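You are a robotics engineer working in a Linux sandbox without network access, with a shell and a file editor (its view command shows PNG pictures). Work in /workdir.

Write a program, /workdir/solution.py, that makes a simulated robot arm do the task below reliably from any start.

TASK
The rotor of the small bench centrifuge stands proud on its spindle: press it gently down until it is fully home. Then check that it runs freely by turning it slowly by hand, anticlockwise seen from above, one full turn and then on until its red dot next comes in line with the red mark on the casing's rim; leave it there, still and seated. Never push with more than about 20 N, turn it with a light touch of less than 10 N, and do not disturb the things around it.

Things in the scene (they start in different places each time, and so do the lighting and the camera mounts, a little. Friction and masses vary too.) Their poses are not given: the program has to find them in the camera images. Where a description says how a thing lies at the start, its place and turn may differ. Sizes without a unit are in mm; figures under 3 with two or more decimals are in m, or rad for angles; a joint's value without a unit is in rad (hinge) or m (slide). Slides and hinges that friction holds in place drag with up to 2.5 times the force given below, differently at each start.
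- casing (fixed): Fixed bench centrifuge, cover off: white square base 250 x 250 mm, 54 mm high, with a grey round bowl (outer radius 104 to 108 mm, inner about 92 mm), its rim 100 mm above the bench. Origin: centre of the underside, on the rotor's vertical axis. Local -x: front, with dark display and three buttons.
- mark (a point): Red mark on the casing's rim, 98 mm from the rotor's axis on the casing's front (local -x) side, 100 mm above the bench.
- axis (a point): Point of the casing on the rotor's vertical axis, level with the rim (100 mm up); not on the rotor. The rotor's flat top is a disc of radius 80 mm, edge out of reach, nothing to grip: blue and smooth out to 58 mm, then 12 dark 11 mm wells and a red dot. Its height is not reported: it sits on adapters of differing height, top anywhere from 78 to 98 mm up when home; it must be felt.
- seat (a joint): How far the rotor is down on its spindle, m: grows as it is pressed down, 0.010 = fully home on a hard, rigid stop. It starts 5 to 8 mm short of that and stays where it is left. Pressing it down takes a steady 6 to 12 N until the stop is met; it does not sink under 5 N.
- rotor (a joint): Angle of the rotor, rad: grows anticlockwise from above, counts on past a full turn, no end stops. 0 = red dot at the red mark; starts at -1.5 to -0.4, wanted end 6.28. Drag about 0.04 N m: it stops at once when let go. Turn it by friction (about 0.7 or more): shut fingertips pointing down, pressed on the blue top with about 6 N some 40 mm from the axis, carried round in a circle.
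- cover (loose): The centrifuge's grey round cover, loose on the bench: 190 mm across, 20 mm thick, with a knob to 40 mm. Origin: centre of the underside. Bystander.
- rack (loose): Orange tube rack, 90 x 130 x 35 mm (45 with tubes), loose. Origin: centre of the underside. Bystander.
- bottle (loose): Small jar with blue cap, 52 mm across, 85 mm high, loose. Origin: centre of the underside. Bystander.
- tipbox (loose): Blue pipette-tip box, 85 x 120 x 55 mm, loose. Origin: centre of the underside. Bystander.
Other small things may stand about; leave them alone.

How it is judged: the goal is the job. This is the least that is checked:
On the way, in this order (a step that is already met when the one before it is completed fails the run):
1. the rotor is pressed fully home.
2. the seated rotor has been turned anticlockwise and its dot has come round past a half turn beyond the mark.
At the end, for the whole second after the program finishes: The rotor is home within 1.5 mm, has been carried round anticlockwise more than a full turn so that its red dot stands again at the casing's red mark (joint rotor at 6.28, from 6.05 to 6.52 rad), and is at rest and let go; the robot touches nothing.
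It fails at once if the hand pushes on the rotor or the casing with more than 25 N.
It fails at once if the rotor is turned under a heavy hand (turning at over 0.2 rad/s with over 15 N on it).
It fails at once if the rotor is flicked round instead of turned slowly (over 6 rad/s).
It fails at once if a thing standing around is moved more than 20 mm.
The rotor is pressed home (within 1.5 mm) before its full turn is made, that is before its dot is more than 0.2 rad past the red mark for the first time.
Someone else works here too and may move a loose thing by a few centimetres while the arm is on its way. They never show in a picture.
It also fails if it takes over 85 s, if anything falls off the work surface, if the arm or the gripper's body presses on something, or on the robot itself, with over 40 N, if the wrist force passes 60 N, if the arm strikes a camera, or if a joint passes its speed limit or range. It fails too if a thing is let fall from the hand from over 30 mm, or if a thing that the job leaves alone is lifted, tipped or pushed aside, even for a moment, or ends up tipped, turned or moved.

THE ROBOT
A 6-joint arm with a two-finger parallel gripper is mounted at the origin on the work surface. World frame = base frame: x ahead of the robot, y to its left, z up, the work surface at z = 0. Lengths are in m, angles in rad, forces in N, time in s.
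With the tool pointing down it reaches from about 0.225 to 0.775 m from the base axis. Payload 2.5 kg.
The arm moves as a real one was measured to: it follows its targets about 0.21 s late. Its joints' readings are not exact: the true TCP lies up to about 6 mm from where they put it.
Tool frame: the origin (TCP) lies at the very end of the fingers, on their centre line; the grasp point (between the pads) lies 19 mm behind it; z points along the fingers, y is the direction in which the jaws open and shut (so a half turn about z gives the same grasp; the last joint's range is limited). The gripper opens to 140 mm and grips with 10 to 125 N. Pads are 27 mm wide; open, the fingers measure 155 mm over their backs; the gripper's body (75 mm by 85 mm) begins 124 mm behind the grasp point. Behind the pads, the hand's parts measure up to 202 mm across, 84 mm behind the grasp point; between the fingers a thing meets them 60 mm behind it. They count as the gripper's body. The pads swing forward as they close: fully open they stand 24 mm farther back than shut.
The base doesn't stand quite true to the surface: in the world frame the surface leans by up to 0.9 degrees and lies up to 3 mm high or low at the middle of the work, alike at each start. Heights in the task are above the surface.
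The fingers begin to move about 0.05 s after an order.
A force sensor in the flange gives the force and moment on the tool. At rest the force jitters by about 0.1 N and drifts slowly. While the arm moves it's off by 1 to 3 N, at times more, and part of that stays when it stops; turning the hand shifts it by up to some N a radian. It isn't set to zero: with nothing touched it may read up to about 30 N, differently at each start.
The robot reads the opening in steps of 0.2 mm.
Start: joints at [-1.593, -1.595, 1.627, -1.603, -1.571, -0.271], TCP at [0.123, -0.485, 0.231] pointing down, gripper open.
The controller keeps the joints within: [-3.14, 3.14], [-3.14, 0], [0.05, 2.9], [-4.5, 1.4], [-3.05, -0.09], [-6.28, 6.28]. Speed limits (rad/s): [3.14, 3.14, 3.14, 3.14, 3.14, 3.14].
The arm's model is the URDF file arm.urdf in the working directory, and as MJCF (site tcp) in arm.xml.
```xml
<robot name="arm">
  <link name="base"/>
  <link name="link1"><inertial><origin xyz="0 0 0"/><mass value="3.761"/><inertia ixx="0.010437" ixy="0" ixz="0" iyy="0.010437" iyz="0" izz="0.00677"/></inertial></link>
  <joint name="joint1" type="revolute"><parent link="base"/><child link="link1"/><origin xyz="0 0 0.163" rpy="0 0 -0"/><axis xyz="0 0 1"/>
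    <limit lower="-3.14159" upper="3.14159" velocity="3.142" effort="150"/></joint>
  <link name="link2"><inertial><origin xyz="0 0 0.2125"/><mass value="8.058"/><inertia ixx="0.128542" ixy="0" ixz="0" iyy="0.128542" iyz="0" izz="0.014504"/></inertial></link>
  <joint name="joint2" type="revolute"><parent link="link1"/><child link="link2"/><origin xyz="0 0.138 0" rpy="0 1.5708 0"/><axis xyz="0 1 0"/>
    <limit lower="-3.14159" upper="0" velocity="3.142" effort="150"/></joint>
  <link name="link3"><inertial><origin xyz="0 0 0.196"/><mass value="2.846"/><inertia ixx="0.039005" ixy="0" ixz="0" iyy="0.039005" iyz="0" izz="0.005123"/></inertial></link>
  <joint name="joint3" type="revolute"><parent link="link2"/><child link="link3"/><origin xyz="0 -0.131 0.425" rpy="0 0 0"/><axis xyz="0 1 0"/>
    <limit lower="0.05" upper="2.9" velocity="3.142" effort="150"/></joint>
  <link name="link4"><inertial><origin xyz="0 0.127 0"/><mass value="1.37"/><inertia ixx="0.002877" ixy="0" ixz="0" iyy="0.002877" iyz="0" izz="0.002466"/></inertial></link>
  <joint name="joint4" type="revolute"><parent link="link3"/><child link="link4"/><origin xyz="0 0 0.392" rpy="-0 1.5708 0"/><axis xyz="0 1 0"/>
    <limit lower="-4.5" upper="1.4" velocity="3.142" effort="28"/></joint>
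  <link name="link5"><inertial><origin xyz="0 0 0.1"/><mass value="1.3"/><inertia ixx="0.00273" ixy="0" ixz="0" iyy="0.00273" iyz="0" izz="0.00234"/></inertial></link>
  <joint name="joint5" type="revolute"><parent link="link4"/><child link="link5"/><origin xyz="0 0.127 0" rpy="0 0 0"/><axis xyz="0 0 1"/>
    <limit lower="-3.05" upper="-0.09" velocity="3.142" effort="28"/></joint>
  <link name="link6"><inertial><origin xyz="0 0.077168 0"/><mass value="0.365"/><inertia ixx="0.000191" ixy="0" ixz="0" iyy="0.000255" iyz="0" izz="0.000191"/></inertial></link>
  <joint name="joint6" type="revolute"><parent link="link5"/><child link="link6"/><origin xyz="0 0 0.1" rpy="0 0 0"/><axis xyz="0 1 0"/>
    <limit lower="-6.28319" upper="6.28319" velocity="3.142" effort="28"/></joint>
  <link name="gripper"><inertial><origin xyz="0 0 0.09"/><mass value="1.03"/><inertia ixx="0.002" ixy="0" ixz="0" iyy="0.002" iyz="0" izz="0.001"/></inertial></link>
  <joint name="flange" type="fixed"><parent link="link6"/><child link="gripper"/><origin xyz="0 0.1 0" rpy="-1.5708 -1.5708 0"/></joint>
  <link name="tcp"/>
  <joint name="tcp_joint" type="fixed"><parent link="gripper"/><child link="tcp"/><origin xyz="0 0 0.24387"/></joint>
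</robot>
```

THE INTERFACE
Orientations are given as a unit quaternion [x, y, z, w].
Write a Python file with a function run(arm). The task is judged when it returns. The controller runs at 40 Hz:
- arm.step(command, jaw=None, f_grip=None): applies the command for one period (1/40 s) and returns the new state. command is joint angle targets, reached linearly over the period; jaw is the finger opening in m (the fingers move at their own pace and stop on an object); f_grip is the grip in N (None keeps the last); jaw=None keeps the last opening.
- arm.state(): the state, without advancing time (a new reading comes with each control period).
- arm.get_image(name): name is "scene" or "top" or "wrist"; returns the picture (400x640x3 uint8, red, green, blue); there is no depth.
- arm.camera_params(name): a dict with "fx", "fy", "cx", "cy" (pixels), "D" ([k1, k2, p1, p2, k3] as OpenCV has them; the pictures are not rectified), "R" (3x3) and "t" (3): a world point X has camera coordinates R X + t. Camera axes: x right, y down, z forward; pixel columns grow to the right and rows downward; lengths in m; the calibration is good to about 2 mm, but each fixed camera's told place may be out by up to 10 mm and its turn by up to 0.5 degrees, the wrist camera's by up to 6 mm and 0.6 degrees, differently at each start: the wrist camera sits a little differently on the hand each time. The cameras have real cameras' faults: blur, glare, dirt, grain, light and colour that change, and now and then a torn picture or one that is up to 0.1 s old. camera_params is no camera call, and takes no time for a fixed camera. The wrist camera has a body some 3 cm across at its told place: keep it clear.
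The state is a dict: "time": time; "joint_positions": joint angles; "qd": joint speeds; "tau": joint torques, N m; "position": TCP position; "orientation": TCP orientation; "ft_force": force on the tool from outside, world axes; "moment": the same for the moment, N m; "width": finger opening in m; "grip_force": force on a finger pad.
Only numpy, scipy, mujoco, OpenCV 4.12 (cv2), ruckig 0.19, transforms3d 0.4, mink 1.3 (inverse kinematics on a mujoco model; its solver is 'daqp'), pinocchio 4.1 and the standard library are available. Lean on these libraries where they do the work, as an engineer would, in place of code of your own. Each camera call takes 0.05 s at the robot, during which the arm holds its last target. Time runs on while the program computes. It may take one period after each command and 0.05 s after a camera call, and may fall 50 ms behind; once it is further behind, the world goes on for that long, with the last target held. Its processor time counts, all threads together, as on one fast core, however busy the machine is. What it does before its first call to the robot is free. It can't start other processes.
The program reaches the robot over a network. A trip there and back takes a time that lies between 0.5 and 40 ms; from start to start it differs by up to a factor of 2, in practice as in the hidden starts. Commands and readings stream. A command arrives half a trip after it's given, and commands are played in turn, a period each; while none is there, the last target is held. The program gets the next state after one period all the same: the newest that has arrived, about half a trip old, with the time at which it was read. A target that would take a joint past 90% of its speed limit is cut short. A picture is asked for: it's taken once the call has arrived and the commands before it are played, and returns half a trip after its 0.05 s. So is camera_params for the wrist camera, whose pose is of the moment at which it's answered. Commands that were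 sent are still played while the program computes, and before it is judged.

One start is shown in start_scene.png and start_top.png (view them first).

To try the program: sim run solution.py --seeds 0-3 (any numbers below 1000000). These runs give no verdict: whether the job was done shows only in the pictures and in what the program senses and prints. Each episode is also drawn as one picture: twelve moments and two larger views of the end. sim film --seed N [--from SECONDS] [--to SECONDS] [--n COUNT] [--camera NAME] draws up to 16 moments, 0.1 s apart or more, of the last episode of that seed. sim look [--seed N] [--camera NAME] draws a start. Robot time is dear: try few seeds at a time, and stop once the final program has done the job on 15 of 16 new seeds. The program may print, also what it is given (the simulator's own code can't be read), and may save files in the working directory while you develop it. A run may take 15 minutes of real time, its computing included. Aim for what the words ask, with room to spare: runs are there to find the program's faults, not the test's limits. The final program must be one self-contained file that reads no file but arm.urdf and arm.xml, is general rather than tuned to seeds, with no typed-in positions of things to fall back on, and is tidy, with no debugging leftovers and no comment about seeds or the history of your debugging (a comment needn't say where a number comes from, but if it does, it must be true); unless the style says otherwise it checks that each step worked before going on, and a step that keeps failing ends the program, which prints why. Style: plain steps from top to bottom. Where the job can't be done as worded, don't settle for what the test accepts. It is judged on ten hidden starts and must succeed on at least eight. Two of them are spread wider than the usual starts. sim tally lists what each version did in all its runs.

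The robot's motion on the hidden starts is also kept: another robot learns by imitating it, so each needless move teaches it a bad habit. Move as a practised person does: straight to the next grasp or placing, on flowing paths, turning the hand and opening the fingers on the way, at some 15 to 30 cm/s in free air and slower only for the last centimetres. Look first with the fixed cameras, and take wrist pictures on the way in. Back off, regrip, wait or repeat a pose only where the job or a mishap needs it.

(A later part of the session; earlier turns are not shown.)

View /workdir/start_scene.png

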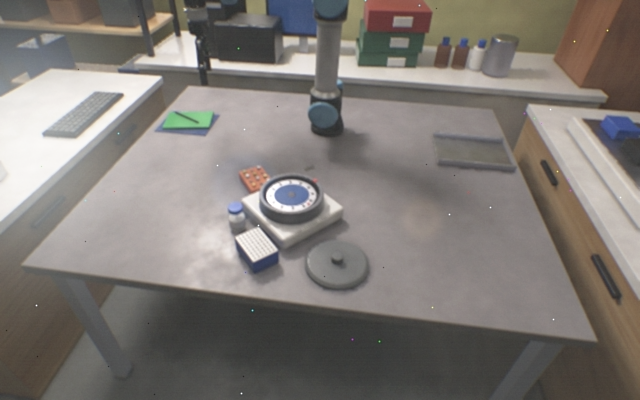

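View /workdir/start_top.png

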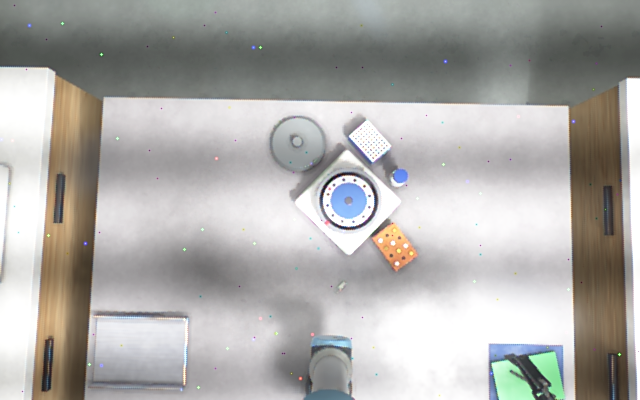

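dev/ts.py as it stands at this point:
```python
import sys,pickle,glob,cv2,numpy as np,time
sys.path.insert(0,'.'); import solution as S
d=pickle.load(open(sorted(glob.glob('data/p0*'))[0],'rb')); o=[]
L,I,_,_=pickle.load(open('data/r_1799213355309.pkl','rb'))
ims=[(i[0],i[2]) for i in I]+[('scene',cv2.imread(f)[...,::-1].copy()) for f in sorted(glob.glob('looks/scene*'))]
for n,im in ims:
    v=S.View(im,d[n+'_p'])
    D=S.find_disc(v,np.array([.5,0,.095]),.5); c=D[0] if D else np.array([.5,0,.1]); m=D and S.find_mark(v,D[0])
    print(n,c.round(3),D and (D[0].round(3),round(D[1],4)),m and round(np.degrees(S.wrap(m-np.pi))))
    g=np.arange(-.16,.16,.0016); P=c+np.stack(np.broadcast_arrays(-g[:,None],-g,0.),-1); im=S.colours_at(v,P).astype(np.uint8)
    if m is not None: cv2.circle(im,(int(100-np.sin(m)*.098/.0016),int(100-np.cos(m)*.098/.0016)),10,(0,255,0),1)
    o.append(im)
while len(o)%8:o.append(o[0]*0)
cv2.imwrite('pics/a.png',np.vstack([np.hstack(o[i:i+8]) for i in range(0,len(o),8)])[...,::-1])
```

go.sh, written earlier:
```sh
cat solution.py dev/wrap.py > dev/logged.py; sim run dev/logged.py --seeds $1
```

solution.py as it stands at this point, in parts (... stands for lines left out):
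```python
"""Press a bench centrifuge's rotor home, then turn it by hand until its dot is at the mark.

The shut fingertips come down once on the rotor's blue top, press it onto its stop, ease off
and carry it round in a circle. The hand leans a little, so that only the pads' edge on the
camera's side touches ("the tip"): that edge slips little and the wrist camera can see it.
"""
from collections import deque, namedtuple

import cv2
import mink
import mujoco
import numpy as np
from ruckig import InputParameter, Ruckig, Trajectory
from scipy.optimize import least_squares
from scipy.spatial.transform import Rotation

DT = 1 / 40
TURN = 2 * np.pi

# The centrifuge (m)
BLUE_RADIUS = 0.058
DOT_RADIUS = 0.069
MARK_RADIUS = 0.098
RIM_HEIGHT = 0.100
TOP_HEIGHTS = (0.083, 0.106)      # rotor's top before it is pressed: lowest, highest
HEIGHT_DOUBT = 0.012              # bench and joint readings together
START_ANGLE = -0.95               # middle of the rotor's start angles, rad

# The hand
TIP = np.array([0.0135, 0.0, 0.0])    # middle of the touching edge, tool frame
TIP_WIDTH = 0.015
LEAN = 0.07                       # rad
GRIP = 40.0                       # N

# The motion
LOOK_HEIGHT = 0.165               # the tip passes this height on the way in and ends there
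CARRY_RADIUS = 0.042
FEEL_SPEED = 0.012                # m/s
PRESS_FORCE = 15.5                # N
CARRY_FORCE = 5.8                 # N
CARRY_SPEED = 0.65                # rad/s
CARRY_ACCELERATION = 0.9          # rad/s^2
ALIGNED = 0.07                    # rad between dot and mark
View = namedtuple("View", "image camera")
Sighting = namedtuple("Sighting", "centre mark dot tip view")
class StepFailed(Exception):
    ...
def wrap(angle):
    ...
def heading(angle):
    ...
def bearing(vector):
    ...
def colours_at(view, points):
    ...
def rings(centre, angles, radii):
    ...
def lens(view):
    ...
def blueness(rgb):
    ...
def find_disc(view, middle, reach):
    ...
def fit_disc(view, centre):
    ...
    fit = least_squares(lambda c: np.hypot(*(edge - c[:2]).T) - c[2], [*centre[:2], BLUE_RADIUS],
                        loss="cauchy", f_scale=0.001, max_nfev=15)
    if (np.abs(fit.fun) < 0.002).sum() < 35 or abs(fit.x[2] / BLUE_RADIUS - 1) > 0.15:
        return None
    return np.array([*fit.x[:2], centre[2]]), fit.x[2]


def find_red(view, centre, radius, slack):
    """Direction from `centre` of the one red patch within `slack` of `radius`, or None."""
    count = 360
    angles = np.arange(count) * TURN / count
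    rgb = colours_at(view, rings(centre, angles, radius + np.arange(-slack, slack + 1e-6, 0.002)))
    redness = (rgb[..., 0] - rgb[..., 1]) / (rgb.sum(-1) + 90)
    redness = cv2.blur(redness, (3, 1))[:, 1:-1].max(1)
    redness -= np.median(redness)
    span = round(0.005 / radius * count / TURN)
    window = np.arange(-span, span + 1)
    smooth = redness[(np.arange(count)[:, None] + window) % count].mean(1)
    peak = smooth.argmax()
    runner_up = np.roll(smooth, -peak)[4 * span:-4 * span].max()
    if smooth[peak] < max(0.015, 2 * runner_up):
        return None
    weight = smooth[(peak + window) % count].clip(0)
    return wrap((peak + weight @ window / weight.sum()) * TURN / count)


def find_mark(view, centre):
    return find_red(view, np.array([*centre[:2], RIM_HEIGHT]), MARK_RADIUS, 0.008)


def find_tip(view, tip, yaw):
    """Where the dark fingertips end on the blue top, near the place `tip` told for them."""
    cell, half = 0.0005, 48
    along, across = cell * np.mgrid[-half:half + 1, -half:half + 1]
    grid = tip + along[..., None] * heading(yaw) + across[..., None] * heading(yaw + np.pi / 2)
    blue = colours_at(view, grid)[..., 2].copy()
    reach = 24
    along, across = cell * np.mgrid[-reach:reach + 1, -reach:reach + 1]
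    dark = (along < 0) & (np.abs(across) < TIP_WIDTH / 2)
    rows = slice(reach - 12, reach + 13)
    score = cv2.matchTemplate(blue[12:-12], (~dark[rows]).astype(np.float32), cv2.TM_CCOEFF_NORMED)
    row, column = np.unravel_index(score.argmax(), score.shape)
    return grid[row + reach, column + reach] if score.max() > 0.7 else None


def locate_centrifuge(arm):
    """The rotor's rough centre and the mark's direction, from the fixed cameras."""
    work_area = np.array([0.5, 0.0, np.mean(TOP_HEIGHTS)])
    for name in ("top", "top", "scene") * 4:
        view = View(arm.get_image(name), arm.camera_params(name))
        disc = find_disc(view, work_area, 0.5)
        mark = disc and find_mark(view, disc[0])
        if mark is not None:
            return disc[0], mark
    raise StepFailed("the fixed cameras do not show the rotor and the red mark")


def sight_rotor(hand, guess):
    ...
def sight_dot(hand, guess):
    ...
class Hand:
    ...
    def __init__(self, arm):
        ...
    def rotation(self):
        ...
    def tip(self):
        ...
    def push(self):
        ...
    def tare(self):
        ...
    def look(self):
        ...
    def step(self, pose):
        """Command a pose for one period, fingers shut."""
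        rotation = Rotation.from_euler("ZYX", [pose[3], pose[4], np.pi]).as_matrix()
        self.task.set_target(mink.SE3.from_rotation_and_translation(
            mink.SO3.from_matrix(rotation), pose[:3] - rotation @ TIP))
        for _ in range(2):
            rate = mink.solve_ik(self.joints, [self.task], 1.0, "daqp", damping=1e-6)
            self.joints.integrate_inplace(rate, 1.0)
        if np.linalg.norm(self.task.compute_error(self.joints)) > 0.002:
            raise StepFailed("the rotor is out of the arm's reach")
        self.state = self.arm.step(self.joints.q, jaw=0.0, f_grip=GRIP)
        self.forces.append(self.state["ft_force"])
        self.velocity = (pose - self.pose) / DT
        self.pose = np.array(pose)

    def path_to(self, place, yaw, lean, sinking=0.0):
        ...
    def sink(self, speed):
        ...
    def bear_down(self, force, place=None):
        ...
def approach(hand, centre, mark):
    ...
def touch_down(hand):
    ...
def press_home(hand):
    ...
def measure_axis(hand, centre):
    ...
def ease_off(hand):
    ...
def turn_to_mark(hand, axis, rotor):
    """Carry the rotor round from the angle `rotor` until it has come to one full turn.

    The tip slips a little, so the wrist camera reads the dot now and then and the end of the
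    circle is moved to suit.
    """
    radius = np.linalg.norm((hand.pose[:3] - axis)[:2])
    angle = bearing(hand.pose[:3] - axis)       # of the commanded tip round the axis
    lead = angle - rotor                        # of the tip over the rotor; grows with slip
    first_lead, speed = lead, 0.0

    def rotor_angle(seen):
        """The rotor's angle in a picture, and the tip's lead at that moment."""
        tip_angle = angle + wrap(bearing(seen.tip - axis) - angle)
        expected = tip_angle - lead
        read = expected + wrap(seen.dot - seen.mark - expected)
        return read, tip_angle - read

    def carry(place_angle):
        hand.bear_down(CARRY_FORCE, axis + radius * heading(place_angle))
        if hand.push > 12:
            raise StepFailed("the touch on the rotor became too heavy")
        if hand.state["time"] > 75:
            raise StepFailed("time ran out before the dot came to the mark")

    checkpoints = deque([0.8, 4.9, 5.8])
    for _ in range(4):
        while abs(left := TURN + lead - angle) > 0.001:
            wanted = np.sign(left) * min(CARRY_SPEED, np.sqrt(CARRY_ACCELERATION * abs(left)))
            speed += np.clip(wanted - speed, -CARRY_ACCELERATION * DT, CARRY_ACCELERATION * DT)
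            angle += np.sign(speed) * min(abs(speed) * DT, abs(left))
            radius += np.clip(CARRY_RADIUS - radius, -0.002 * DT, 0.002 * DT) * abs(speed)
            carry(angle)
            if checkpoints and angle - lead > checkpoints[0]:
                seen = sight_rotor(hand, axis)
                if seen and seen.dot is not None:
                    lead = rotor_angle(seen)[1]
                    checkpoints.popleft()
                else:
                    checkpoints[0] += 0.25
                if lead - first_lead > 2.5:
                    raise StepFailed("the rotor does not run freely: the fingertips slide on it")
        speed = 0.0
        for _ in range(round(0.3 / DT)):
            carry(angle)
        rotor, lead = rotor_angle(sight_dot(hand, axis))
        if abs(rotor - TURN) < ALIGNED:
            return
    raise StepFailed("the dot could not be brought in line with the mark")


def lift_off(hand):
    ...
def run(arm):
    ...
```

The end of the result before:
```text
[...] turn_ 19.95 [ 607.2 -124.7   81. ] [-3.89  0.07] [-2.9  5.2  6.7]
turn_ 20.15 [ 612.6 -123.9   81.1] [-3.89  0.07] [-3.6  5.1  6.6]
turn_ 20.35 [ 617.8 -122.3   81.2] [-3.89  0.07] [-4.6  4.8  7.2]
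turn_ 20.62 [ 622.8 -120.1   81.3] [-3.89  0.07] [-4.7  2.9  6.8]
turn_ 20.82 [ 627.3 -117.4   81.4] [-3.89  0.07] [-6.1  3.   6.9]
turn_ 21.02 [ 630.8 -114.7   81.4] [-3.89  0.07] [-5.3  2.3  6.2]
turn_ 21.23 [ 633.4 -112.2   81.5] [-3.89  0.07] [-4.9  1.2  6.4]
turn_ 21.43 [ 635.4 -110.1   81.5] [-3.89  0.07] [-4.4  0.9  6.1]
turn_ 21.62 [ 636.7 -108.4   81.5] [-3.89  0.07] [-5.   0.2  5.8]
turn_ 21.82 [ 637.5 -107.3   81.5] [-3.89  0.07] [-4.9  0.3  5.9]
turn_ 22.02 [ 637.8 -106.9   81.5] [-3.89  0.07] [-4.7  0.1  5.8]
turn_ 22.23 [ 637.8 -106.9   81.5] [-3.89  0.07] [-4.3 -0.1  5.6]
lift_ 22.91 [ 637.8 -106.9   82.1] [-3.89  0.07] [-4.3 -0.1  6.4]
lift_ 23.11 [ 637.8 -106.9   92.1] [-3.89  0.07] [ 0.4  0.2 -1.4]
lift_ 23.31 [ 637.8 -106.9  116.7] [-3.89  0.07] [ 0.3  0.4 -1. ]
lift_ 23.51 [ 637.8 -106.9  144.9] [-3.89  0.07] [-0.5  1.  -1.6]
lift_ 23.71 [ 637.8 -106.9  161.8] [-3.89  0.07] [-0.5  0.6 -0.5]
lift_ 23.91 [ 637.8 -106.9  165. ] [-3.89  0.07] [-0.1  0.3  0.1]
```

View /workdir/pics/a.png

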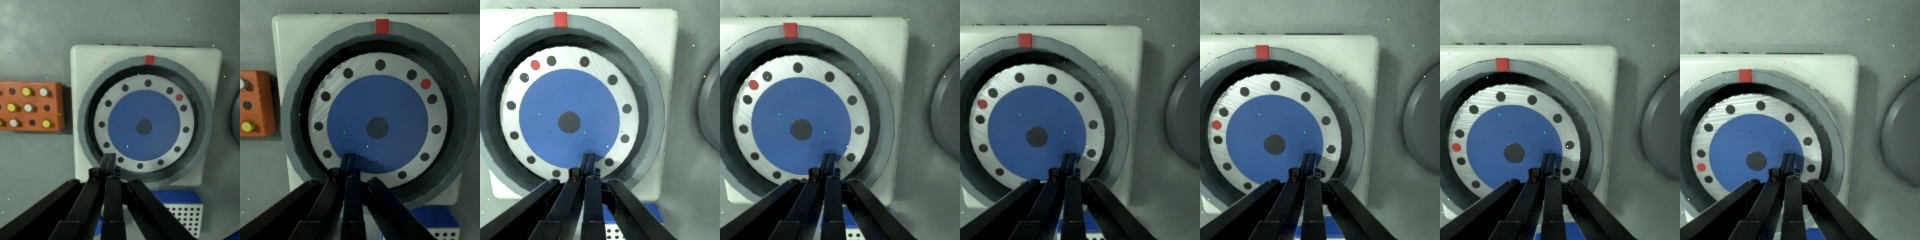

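```bash
cd /workdir; cat > dev/off.py <<'E'
import sys,pickle,glob,cv2,numpy as np
sys.path.insert(0,'.'); import solution as S
from scipy.spatial.transform import Rotation as Rot
d=pickle.load(open(sorted(glob.glob('data/p0*'))[0],'rb'))
R0=Rot.from_quat(d['s']['orientation']).as_matrix(); cp=d['wrist_p']; Rc=cp['R']@R0; tc=cp['R']@d['s']['position']+cp['t']
def views(f):
    L,I,SS,R=pickle.load(open(f,'rb')); T=np.array([l[2]['time'] for l in L])
    if not L: return
    for (n,tag,im,t),ss in zip([i for i in I if i[0]=='wrist'],SS):
        s=L[np.searchsorted(T,t-0.04)-1][2]; Rt=Rot.from_quat(s['orientation']).as_matrix(); r=Rc@Rt.T
        yield tag,S.View(im,dict(cp,R=r,t=tc-r@s['position'])),s['position']+Rt@S.TIP,S.bearing(Rt[:,0]),R.get('approach',R['locate_centrifuge'][0])
if __name__=='__main__':
  o=[]
  for tag,v,tip,yaw,c in views(sorted(glob.glob('data/r_*'))[-1]):
    D=S.find_disc(v,c,.125); 
    if D:
        ce=S.lens(v)+(D[0]-S.lens(v))*.058/D[1]; print(tag,ce.round(4),S.find_mark(v,ce))
        o.append(S.colours_at(v,S.rings(np.array([*ce[:2],.1]),np.radians(np.arange(0,360,.25)),np.arange(.06,.12,.001))).transpose(1,0,2))
    else: print(tag,None)
  cv2.imwrite('pics/a.png',np.vstack(o)[...,::-1])
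E
python dev/off.py
```

View /workdir/pics/a.png

```text
approach [ 0.6081 -0.0853  0.0861] 2.3928490686284274
measure_axis [ 0.6088 -0.0846  0.0801] 2.3922347160764232
turn_to_mark [ 0.6088 -0.0829  0.0789] None
turn_to_mark [ 0.6083 -0.0849  0.0789] None
turn_to_mark [ 0.6083 -0.0849  0.0785] None
turn_to_mark [ 0.6084 -0.085   0.0785] None
turn_to_mark [ 0.6085 -0.085   0.0784] None
turn_to_mark [ 0.6085 -0.0851  0.0781] None
turn_to_mark [ 0.6085 -0.0852  0.0778] None
turn_to_mark [ 0.6087 -0.0849  0.0782] None
turn_to_mark [ 0.6087 -0.0848  0.0787] None
turn_to_mark [ 0.6088 -0.0846  0.0795] 2.393168521281668
turn_to_mark [ 0.6086 -0.0843  0.0803] 2.39336995906468
turn_to_mark [ 0.6079 -0.0847  0.0807] 2.391801020902193
turn_to_mark [ 0.6081 -0.0847  0.0797] 2.3923534089964598
turn_to_mark [ 0.6087 -0.0841  0.0793] None
turn_to_mark [ 0.6088 -0.0842  0.0791] None
turn_to_mark [ 0.6087 -0.0842  0.0792] None
turn_to_mark [ 0.6087 -0.0842  0.0792] None
turn_to_mark [ 0.6087 -0.0842  0.0792] None
turn_to_mark [ 0.6087 -0.0842  0.0792] None
[ WARN:0@0.528] global loadsave.cpp:1063 imwrite_ Unsupported depth image for selected encoder is fallbacked to CV_8U.
```

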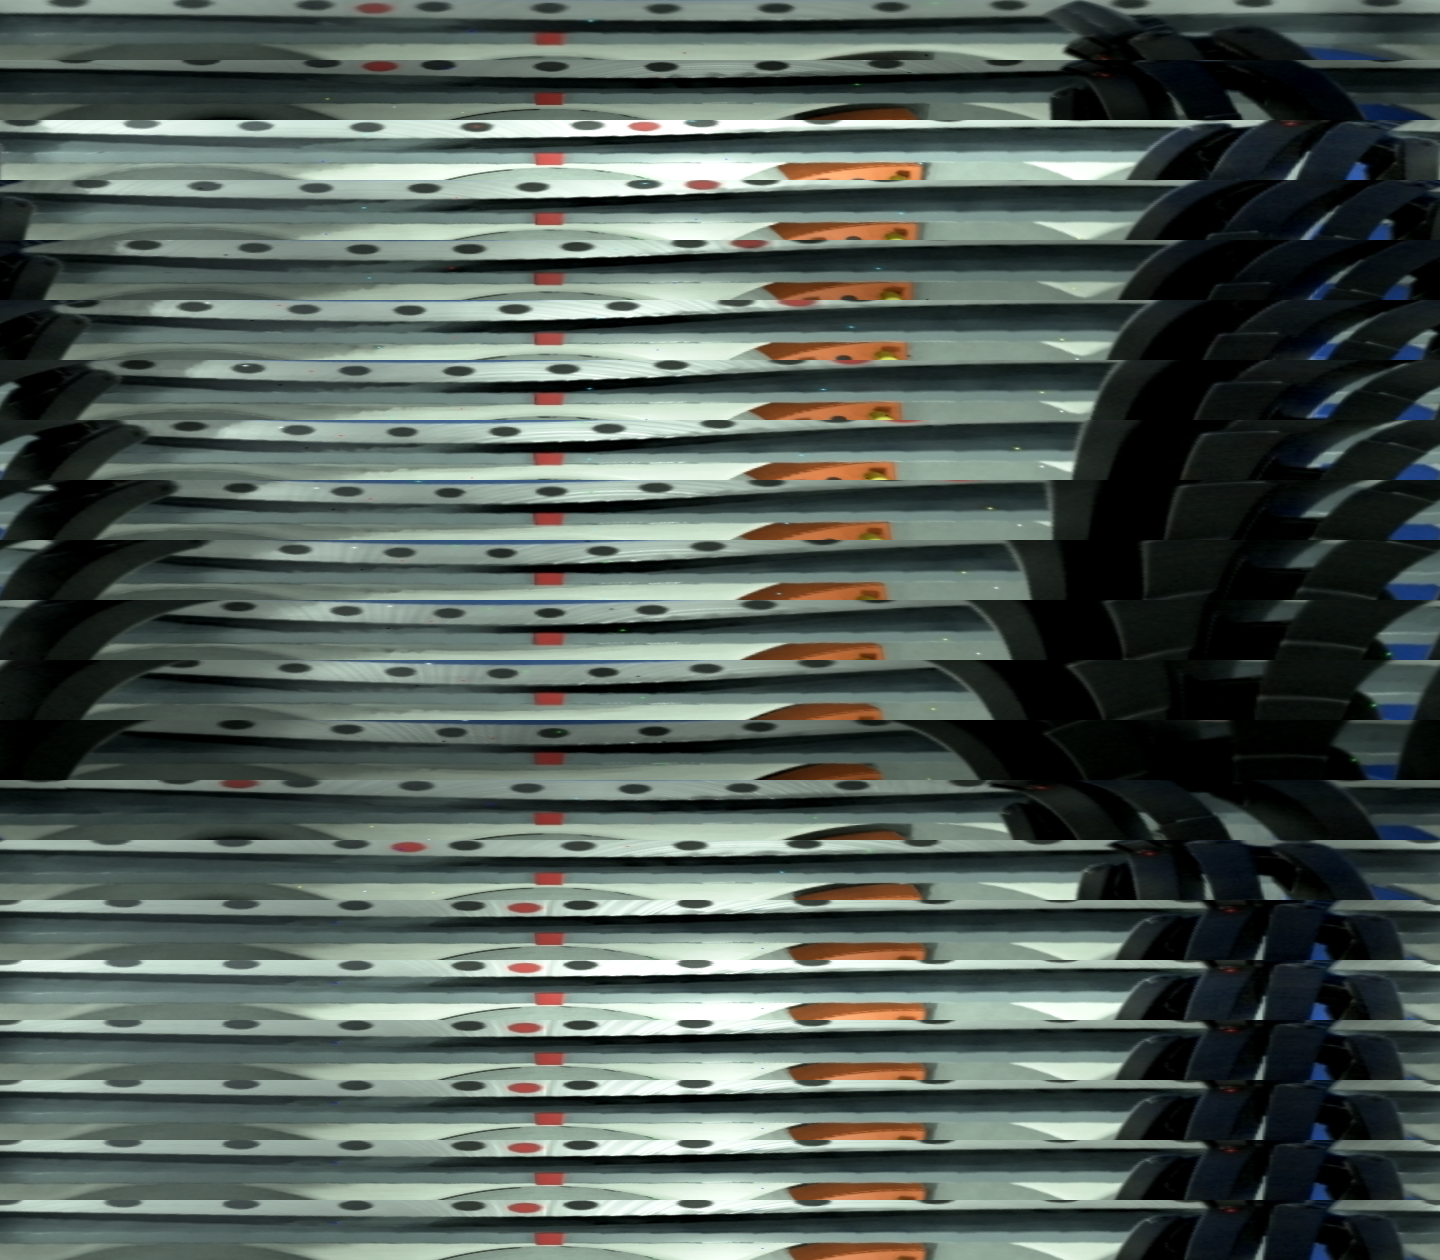

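```bash
cd /workdir; python - <<'E'
s=open('solution.py').read()
a=s.index("def find_red"); b=s.index("def find_mark")
s=s[:a]+'''def find_red(view, centre, radius, slack):
    """Direction from `centre` of the one small red patch within `slack` of `radius`, or None."""
    count = 360
    angles = np.arange(count) * TURN / count
    rgb = colours_at(view, rings(centre, angles, radius + np.arange(-slack, slack + 1e-6, 0.002)))
    red, green, blue = np.moveaxis(rgb, -1, 0)
    redness = (red - green - (green - blue).clip(0)) / (rgb.sum(-1) + 90)     # orange scores low
    span = round(0.005 / radius * count / TURN)
    patch = uniform_filter(redness, (2 * span + 1, 3), mode=("wrap", "nearest"))[:, 1:-1]
    flanks = np.maximum(np.roll(patch, 3 * span, 0), np.roll(patch, -3 * span, 0))
    score = (patch - np.maximum(flanks, np.median(patch))).max(1)
    peak = score.argmax()
    runner_up = np.roll(score, -peak)[3 * span:-3 * span].max()
    if score[peak] < max(0.012, 2 * runner_up):
        return None
    window = np.arange(-2 * span, 2 * span + 1)
    weight = (score[(peak + window) % count] - score[peak] / 2).clip(0)
    return wrap((peak + weight @ window / weight.sum()) * TURN / count)


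'''+s[b:]
s=s.replace("from scipy.optimize","from scipy.ndimage import uniform_filter\nfrom scipy.optimize")
s=s.replace("MARK_RADIUS, 0.008)","MARK_RADIUS, 0.006)")
s=s.replace('''only the pads' edge on the
camera's side touches ("the tip"): that edge slips little and the wrist camera can see it.''','''only one corner of the pads
touches ("the tip"): a corner on the wrist camera's side, where the camera can see it.''')
s=s.replace('''TIP = np.array([0.0135, 0.0, 0.0])    # middle of the touching edge, tool frame
TIP_WIDTH = 0.015
LEAN = 0.07                       # rad
''','''PADS_THICKNESS = 0.014            # over both pads, shut
TIP = np.array([0.0135, PADS_THICKNESS / 2, 0.0])    # the touching corner, tool frame
LEAN = 0.06                       # rad, about both level axes
''')
s=s.replace("[pose[3], pose[4], np.pi]","[pose[3], pose[4], np.pi + pose[4]]")
a=s.index("def find_tip"); b=s.index("def locate_centrifuge")
s=s[:a]+'''def find_tip(view, told, yaw):
    """The touching corner of the dark pads on the blue top, near the place told for it."""
    cell, reach = 0.0005, 26                    # searched: this many cells each way
    length, breadth = 12, 24                    # half sizes of the pattern, cells
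    ahead, left = heading(yaw), heading(yaw + np.pi / 2)
    along, across = cell * np.mgrid[-length:length + 1, -breadth:breadth + 1]
    pattern = (along > 0) | (np.abs(across) > PADS_THICKNESS / 2)
    along, across = cell * np.mgrid[-length - reach:length + reach + 1,
                                    -breadth - reach:breadth + reach + 1]
    corners = told + along[..., None] * ahead + across[..., None] * left
    blue = colours_at(view, corners + left * PADS_THICKNESS / 2)[..., 2].copy()
    score = cv2.matchTemplate(blue, pattern.astype(np.float32), cv2.TM_CCOEFF_NORMED)
    row, column = np.unravel_index(score.argmax(), score.shape)
    return corners[row + length, column + breadth] if score.max() > 0.7 else None


'''+s[b:]
s=s.replace("deque([0.8, 4.9, 5.8])","deque([0.8, 5.3, 5.9, 6.15])")
open('solution.py','w').write(s)
E
python dev/ts.py | awk '{printf "%s ", $NF}'; echo; python dev/tv.py | awk '/looks/{printf "%s ", $(NF-1)}'; python dev/off.py 2>&1 | awk '{printf "%s ",$NF}'; echo
cat >> dev/rep.py <<'E'
import sys; sys.path.insert(0,'.'); import solution as S
o=[]
for f in sorted(glob.glob('data/r_*'))[-n:]:
    L,I,SS,R=pickle.load(open(f,'rb'))
    if 'measure_axis' not in R: continue
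    ax=R['measure_axis'][0]; X=[l for l in L if l[0]=='turn_to_mark']; yaw=X[0][3][3]
    a=np.array([S.bearing(l[3][:3]-ax) for l in X]); F=np.array([l[2]['ft_force']-l[4] for l in X])
    rad=F[:,0]*np.cos(a)+F[:,1]*np.sin(a); tan=-F[:,0]*np.sin(a)+F[:,1]*np.cos(a); b=((a-yaw)%(2*np.pi)*12/2/np.pi).astype(int)
    print('rad',np.array([rad[b==k].mean() for k in range(12)]).round(1),'tan %.1f'%tan.mean(),'r0 %.1f'%(1e3*np.linalg.norm((X[0][3][:3]-ax)[:2])))
    x=[s for s in SS if s[0]=='measure_axis'][-1][2]; v=S.View(*x[4]); tip=x[3]+x[0]-ax
    g=np.arange(-.03,.03,.00025); P=tip-g[:,None,None]*S.heading(yaw)-g[None,:,None]*S.heading(yaw+np.pi/2)
    im=S.colours_at(v,P).astype(np.uint8); cv2.circle(im,(120,120),2,(255,0,0),-1); o.append(im)
while len(o)%8:o.append(o[0]*0)
cv2.imwrite('pics/a.png',np.vstack(rows+[np.hstack(o[i:i+8]) for i in range(0,len(o),8)])[...,::-1])
E
sh dev/go.sh 11-13; python dev/rep.py 3
```

View /workdir/pics/a.png

```text
-43 -43 None -43 None -38 None -16 -9 33 -35 -29 -6 None -24 -17 None 16 -6 19 5 8 -22 -11 -32 22 None -4 -34 
-38 -43 -15 -10 30 -35 -28 -9 -35 -24 -23 -21 16 -7 16 7 6 -26 -12 -31 22 18 -3 -34 5 1 -7 -1 14 -5 -39 33 29 9 30 37 -8 -21 36 -18 CV_8U. 2.39670071700119 2.3941729236558 2.3946521151094373 2.3926676358653136 2.3920536475908634 2.3925314107676234 2.392576205006474 2.391979059259744 2.392230532809215 2.3936937023035476 2.394099642052267 2.3962653244303027 2.3967572679174367 2.3925479303079937 2.3944413866842877 2.395696256359958 2.3961510120837755 2.3959762417482136 2.3954689958069952 2.395903172291346 2.3960467574086035 
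seed 11: ran (24.89 s)
  peaks (forces smoothed over 0.04 s; joint_speed as a share of its limit): {'wrist_N': 15.65, 'joint_speed': 0.56}
  printed:
    Done: rotor home and turned, its dot -0.040 rad from the mark.
seed 12: ran (24.21 s)
  peaks (forces smoothed over 0.04 s; joint_speed as a share of its limit): {'wrist_N': 15.36, 'joint_speed': 0.49}
  printed:
    The fingertips do not stand out in the picture: using the camera's told mounting.
    Done: rotor home and turned, its dot -0.042 rad from the mark.
seed 13: ran (24.78 s)
  peaks (forces smoothed over 0.04 s; joint_speed as a share of its limit): {'wrist_N': 15.69, 'joint_speed': 0.42}
  printed:
    Done: rotor home and turned, its dot -0.040 rad from the mark.
seed 11 drawn, picture: /workdir/pics/film_8_11.png
seed 12 drawn, picture: /workdir/pics/film_8_12.png
seed 13 drawn, picture: /workdir/pics/film_8_13.png
3 run
== data/r_1799213534417.pkl (array([0.61872252, 0.15460825, 0.0945    ]), np.float64(2.9631535997264677))
  approach      t 0.1-4.6 z 231.2->127.2 fz -1.7..1.7 (end 0.8) lat mean 2.8 max 7.6 tot max 7.6
  touch_down    t 4.6-6.4 z 125.9->100.8 fz -0.9..4.2 (end 4.2) lat mean 0.4 max 1.5 tot max 4.4
  press_home    t 6.4-8.9 z 100.7->94.5 fz 6.5..14.9 (end 14.9) lat mean 2.5 max 3.5 tot max 15.3
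  ease_off      t 9.0-9.9 z 94.5->95.4 fz 6.7..15.2 (end 6.7) lat mean 2.0 max 3.4 tot max 15.5
  turn_to_mark  t 10.0-22.2 z 95.3->95.7 fz 4.2..7.5 (end 5.9) lat mean 3.5 max 5.9 tot max 9.2
  lift_off      t 22.3-23.4 z 95.7->159.6 fz -1.9..6.4 (end -1.1) lat mean 1.4 max 3.7 tot max 7.3
  axis [607.6 147.8  93.2] corr [-1.1 -2.8 -4.1] hover [607.  149.1 102.7]
   appr 3.8 -0.41 slip -0.41 | meas 8.9 -0.40 slip -0.53 | turn 12.2 0.54 slip -0.46 | turn 19.3 -1.13 slip -0.45 | turn 20.3 -0.57 slip -0.40 | turn 21.0 -0.26 slip -0.37 | turn 22.2 -0.04 slip -0.34 | lift 23.4 -0.04 slip -0.33
== data/r_1799213534808.pkl (array([0.5166359, 0.0573653, 0.0945   ]), np.float64(2.891341612412134))
  approach      t 0.1-4.1 z 231.2->126.4 fz -1.9..1.6 (end 0.9) lat mean 1.6 max 3.8 tot max 3.9
  touch_down    t 4.1-5.9 z 125.2->100.0 fz -0.8..3.8 (end 3.8) lat mean 0.3 max 0.9 tot max 3.9
  press_home    t 5.9-8.0 z 99.8->93.6 fz 7.0..14.8 (end 14.8) lat mean 2.2 max 3.4 tot max 15.1
  ease_off      t 8.3-9.2 z 93.5->94.5 fz 6.7..15.3 (end 6.7) lat mean 2.5 max 3.6 tot max 15.7
  turn_to_mark  t 9.2-21.7 z 94.5->94.9 fz 4.0..7.3 (end 5.8) lat mean 3.7 max 6.1 tot max 9.1
  lift_off      t 21.8-22.8 z 94.9->160.2 fz -1.3..6.0 (end 0.1) lat mean 0.8 max 2.1 tot max 6.3
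  axis [520.2  48.9  92.3] corr [ 1.5 -0.9 -5. ] hover [518.1  48.4 103. ]
   appr 3.2 -0.55 slip -0.55 | meas 8.0 -0.54 slip -0.43 | meas 8.0 -0.54 slip -0.43 | meas 8.0 -0.54 slip -0.43 | meas 8.0 -0.54 slip -0.43 | turn 11.6 0.51 slip -0.31 | turn 18.9 -1.06 slip -0.36 | turn 19.8 -0.58 slip -0.30 | turn 20.5 -0.27 slip -0.25 | turn 21.7 -0.04 slip -0.21 | lift 22.8 -0.04 slip -0.21
== data/r_1799213534839.pkl (array([ 0.58922399, -0.08254705,  0.0945    ]), np.float64(2.3998597524842893))
  approach      t 0.2-4.1 z 231.2->111.2 fz -1.6..1.5 (end -0.6) lat mean 2.4 max 5.8 tot max 5.8
  touch_down    t 4.1-5.6 z 109.8->87.6 fz -1.6..4.2 (end 4.2) lat mean 0.4 max 0.9 tot max 4.3
  press_home    t 5.6-8.1 z 87.4->81.2 fz 6.3..14.8 (end 14.8) lat mean 3.0 max 3.9 tot max 15.3
  ease_off      t 8.2-9.2 z 81.2->82.2 fz 6.8..15.2 (end 6.8) lat mean 2.5 max 4.1 tot max 15.6
  turn_to_mark  t 9.2-22.3 z 82.2->82.9 fz 4.4..7.2 (end 5.6) lat mean 4.2 max 6.2 tot max 9.5
  lift_off      t 22.4-23.5 z 82.9->160.1 fz -1.4..5.8 (end -0.1) lat mean 1.1 max 2.8 tot max 6.4
  axis [603.3 -82.5  79.9] corr [-5.4  2.2  0. ] hover [608.2 -85.5  85.8]
   appr 3.2 -0.82 slip -0.50 | meas 8.1 -0.81 slip -0.00 | turn 12.0 0.52 slip 0.11 | turn 19.2 -1.21 slip 0.20 | turn 20.4 -0.59 slip 0.27 | turn 21.1 -0.27 slip 0.31 | turn 22.3 -0.05 slip 0.34 | lift 23.5 -0.04 slip 0.35
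rad [-0.7 -2.  -3.4 -4.5 -3.2 -4.  -1.5  1.8  2.7  2.6  2.3  1.4] tan -2.0 r0 40.6
rad [-2.8 -3.9 -4.7 -5.3 -3.4 -1.7  2.5  4.3  4.4  3.6  2.7  0.2] tan -1.7 r0 41.7
rad [-1.2 -2.7 -4.2 -5.  -3.3 -1.8  0.7  4.2  3.7  3.3  2.8  1.4] tan -2.8 r0 44.7
```

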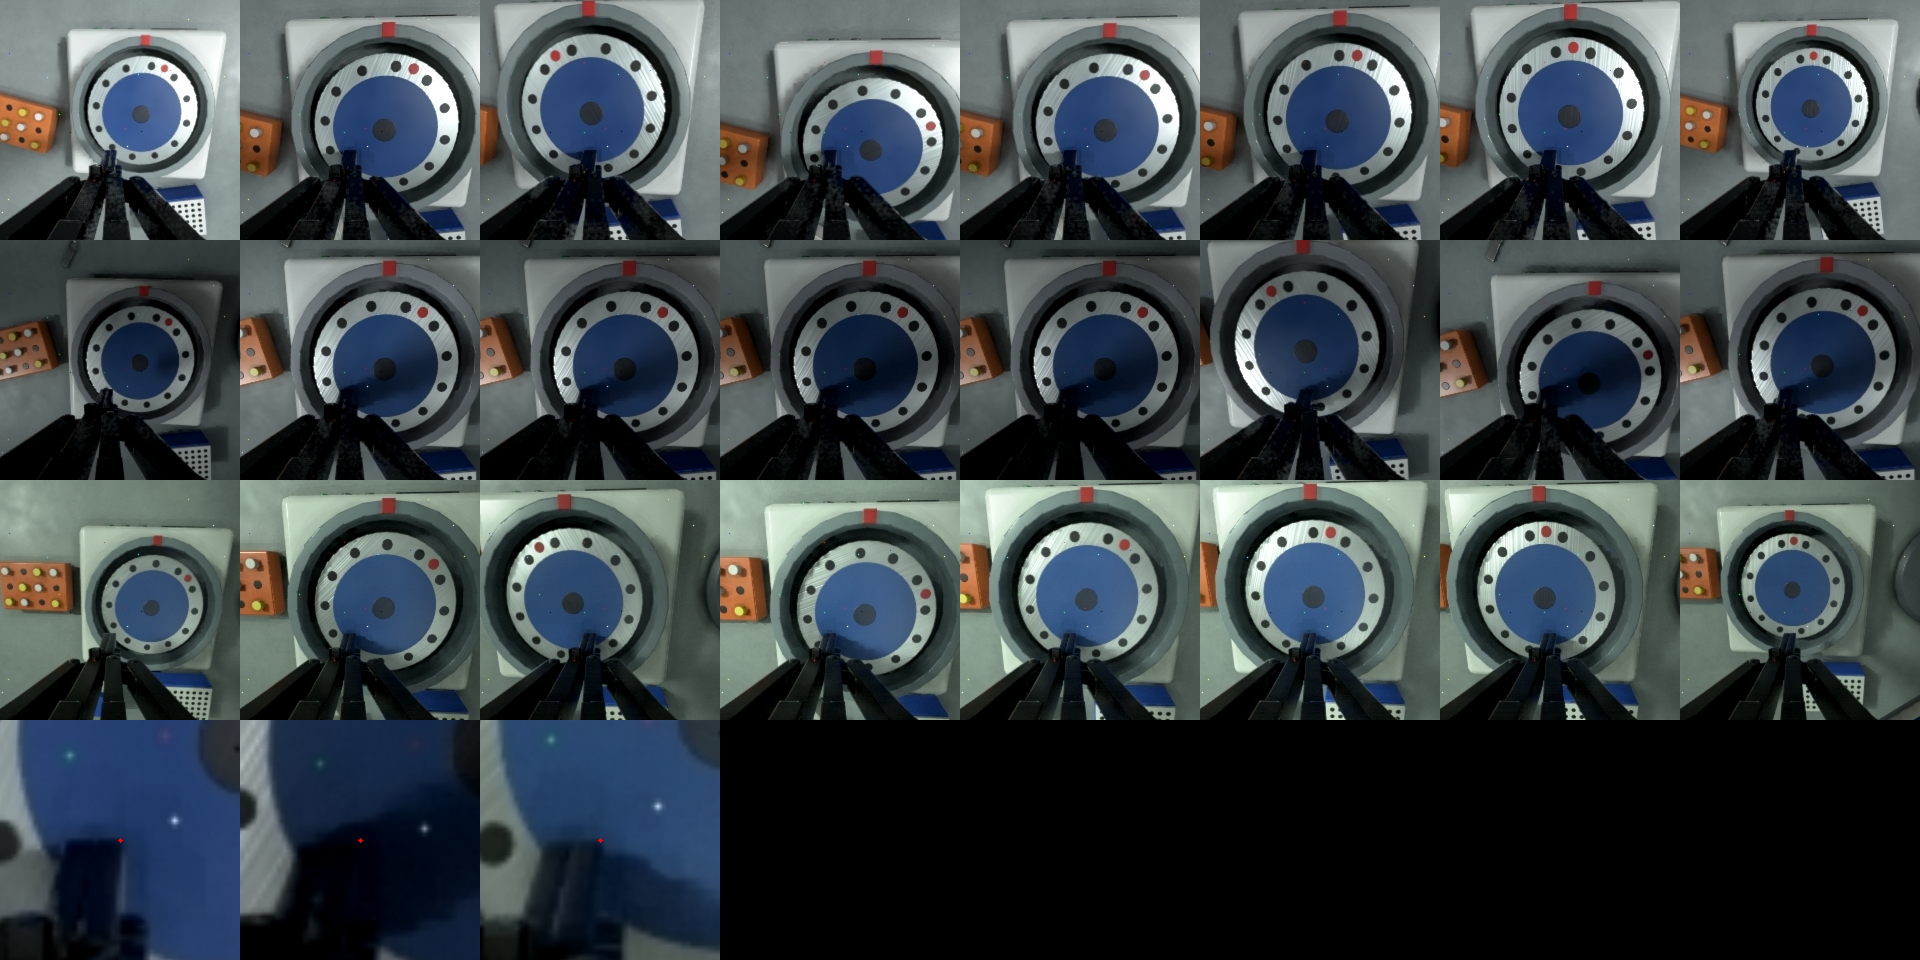

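```bash
cd /workdir; cat > dev/mz.py <<'E'
import pickle,glob,numpy as np,sys
from scipy.spatial.transform import Rotation as Rot
np.set_printoptions(suppress=True,linewidth=200,precision=4)
for f in sorted(glob.glob('data/r_*'))[-int(sys.argv[1]):]:
    L,I,SS,R=pickle.load(open(f,'rb'))
    Z=[l for l in L if l[0]=='touch_down'][-30:-8]; F0=np.mean([l[2]['ft_force'] for l in Z],0); M0=np.mean([l[2]['moment'] for l in Z],0)
    Rt=Rot.from_quat(Z[0][2]['orientation']).as_matrix()
    for tags in (['turn_to_mark'],['press_home','ease_off']):
        X=[l for l in L if l[0] in tags]
        F=(np.array([l[2]['ft_force'] for l in X])-F0)@Rt; M=(np.array([l[2]['moment'] for l in X])-M0)@Rt
        k=np.ones(15)/15; F=np.stack([np.convolve(F[:,i],k,'valid') for i in range(3)],1); M=np.stack([np.convolve(M[:,i],k,'valid') for i in range(3)],1)
        if len(tags)==1:
            A=np.c_[F[:,1],-F[:,0],np.ones(len(F))]; print('x,y,spin',np.linalg.lstsq(A,M[:,2],rcond=None)[0], 'L',np.polyfit(F[:,0],M[:,1],1),np.polyfit(F[:,1],-M[:,0],1))
        else: print('   press',F[np.argmin(F[:,2])],M[np.argmin(F[:,2])])
E
python dev/mz.py 4
```

```text
x,y,spin [ 0.0152 -0.0004 -0.0162] L [0.3258 0.1111] [0.3186 0.0496]
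   press [  2.8813   0.2798 -15.069 ] [-0.1288  1.1987 -0.0093]
x,y,spin [0.0104 0.0042 0.0062] L [0.3299 0.1123] [0.3167 0.1971]
   press [  2.2719   0.306  -15.2378] [-0.2962  1.0375 -0.004 ]
x,y,spin [ 0.0144  0.0038 -0.0055] L [0.3319 0.0814] [0.314  0.1024]
   press [  1.8787   1.0952 -15.0171] [-0.5576  0.9845 -0.0094]
x,y,spin [ 0.0139  0.0037 -0.0078] L [0.3274 0.0679] [0.3188 0.0738]
   press [  2.8628  -0.2427 -15.0739] [-0.0143  1.1734 -0.0206]
```

```bash
cd /workdir; sed 's/deque(\[0.8, 5.3, 5.9, 6.15\])/deque([*np.arange(-0.5,2.3,0.25),*np.arange(3.9,6.2,0.25)])/' solution.py | cat - dev/wrap.py > dev/dense.py; sim run dev/dense.py --seeds 14; python dev/rep.py 1; cat > dev/slip.py <<'E'
import pickle,glob,numpy as np,sys
sys.path.insert(0,'.'); import solution as S
np.set_printoptions(suppress=True,linewidth=200,precision=3)
for f in sorted(glob.glob('data/r_*'))[-int(sys.argv[1]):]:
    L,I,SS,R=pickle.load(open(f,'rb')); ax=R['measure_axis'][0]; yaw=L[-1][3][3]
    X=[s[2] for s in SS if s[0]=='turn_to_mark' and s[2] and s[2][2] is not None]
    th=np.unwrap([S.bearing(x[3]-ax)-yaw for x in X]); sl=np.unwrap([S.bearing(x[3]-ax)-x[2] for x in X])
    A=np.c_[np.ones(len(th)),th,np.sin(th),-np.cos(th)]; c=np.linalg.lstsq(A,sl,rcond=None)[0]
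    print('rate',c[1],'delta ahead,left mm',c[2:]*42,'res',sl-A@c)
    print(np.array([x[0] for x in X])*1000)
E
python dev/slip.py 1
```

```text
seed 14: ran (27.84 s)
  peaks (forces smoothed over 0.04 s; joint_speed as a share of its limit): {'wrist_N': 16.94, 'joint_speed': 0.37}
  printed:
    The fingertips do not stand out in the picture: using the camera's told mounting.
    Done: rotor home and turned, its dot -0.018 rad from the mark.
seed 14 drawn, picture: /workdir/pics/film_9_14.png
1 run
== data/r_1799213634926.pkl (array([ 0.50493781, -0.14809971,  0.0945    ]), np.float64(-2.577569552890127))
  approach      t 0.1-3.7 z 231.2->125.7 fz -1.8..1.2 (end -1.1) lat mean 1.0 max 2.8 tot max 2.8
  touch_down    t 3.7-5.1 z 124.3->102.2 fz -1.0..3.5 (end 3.5) lat mean 0.3 max 0.8 tot max 3.5
  press_home    t 5.2-8.0 z 102.0->94.2 fz 5.5..15.3 (end 15.3) lat mean 4.3 max 6.7 tot max 16.7
  ease_off      t 8.4-9.3 z 94.2->95.2 fz 6.7..15.7 (end 6.7) lat mean 4.8 max 6.8 tot max 17.2
  turn_to_mark  t 9.4-25.3 z 95.2->95.4 fz 4.6..7.2 (end 5.7) lat mean 4.4 max 6.9 tot max 9.7
  lift_off      t 25.4-26.4 z 95.4->159.4 fz -1.7..6.0 (end -0.3) lat mean 1.2 max 3.2 tot max 6.7
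  axis [ 511.7 -151.3   93. ] corr [ 0.8  0.2 -2.2] hover [ 513.  -150.4  100.4]
   appr 2.8 -0.87 slip -0.25 | meas 8.0 -0.87 slip -0.04 | meas 8.0 -0.87 slip -0.04 | meas 8.0 -0.87 slip -0.04 | meas 8.0 -0.87 slip -0.04 | turn 10.3 -0.67 slip -0.02 | turn 10.8 -0.45 slip 0.02 | turn 11.3 -0.21 slip 0.06 | turn 11.8 0.04 slip 0.10 | turn 12.4 0.30 slip 0.15 | turn 13.0 0.55 slip 0.19 | turn 13.5 0.81 slip 0.22 | turn 14.0 1.02 slip 0.29 | turn 14.6 1.35 slip 0.27 | turn 15.1 1.55 slip 0.31 | turn 15.6 1.90 slip 0.26 | turn 16.0 2.09 slip 0.28 | turn 18.7 -2.30 slip 0.06 | turn 18.8 -2.22 slip 0.07 | turn 19.3 -2.03 slip 0.07 | turn 19.8 -1.84 slip 0.12 | turn 20.3 -1.52 slip 0.11 | turn 20.8 -1.31 slip 0.14 | turn 21.3 -1.08 slip 0.18 | turn 21.9 -0.83 slip 0.23 | turn 22.4 -0.59 slip 0.27 | turn 23.1 -0.30 slip 0.34 | turn 24.3 -0.08 slip 0.39 | turn 25.3 -0.03 slip 0.40 | lift 26.4 -0.02 slip 0.41
rad [-0.9 -4.7 -5.8 -6.1 -4.3 -3.1  0.6  4.   4.4  4.5  3.9  2.8] tan -2.4 r0 42.9
rate 0.039227268050678284 delta ahead,left mm [-6.313  0.946] res [ 0.02   0.012  0.003 -0.008 -0.021 -0.023 -0.025  0.017 -0.012  0.037 -0.006  0.029 -0.033 -0.024 -0.019  0.028  0.001  0.008  0.012  0.008  0.003 -0.004 -0.001 -0.002]
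[[ 510.789 -152.468   95.247]
 [ 510.79  -152.362   95.24 ]
 [ 510.863 -152.285   95.455]
 [ 510.796 -152.119   95.475]
 [ 510.888 -152.114   94.652]
 [ 511.018 -152.021   95.606]
 [ 511.034 -151.878   95.261]
 [ 509.403 -152.435   94.796]
 [ 511.129 -151.576   94.928]
 [ 509.756 -153.028   94.724]
 [ 510.971 -151.414   94.501]
 [ 510.91  -151.382   94.307]
 [ 509.927 -152.236   95.096]
 [ 510.136 -152.269   95.017]
 [ 510.115 -152.209   94.652]
 [ 511.657 -151.769   94.96 ]
 [ 510.403 -152.492   94.911]
 [ 510.519 -152.498   95.094]
 [ 510.615 -152.487   95.152]
 [ 510.769 -152.488   95.285]
 [ 510.829 -152.359   95.271]
 [ 510.673 -151.912   95.431]
 [ 510.16  -151.483   95.214]
 [ 509.956 -151.399   95.343]]
```

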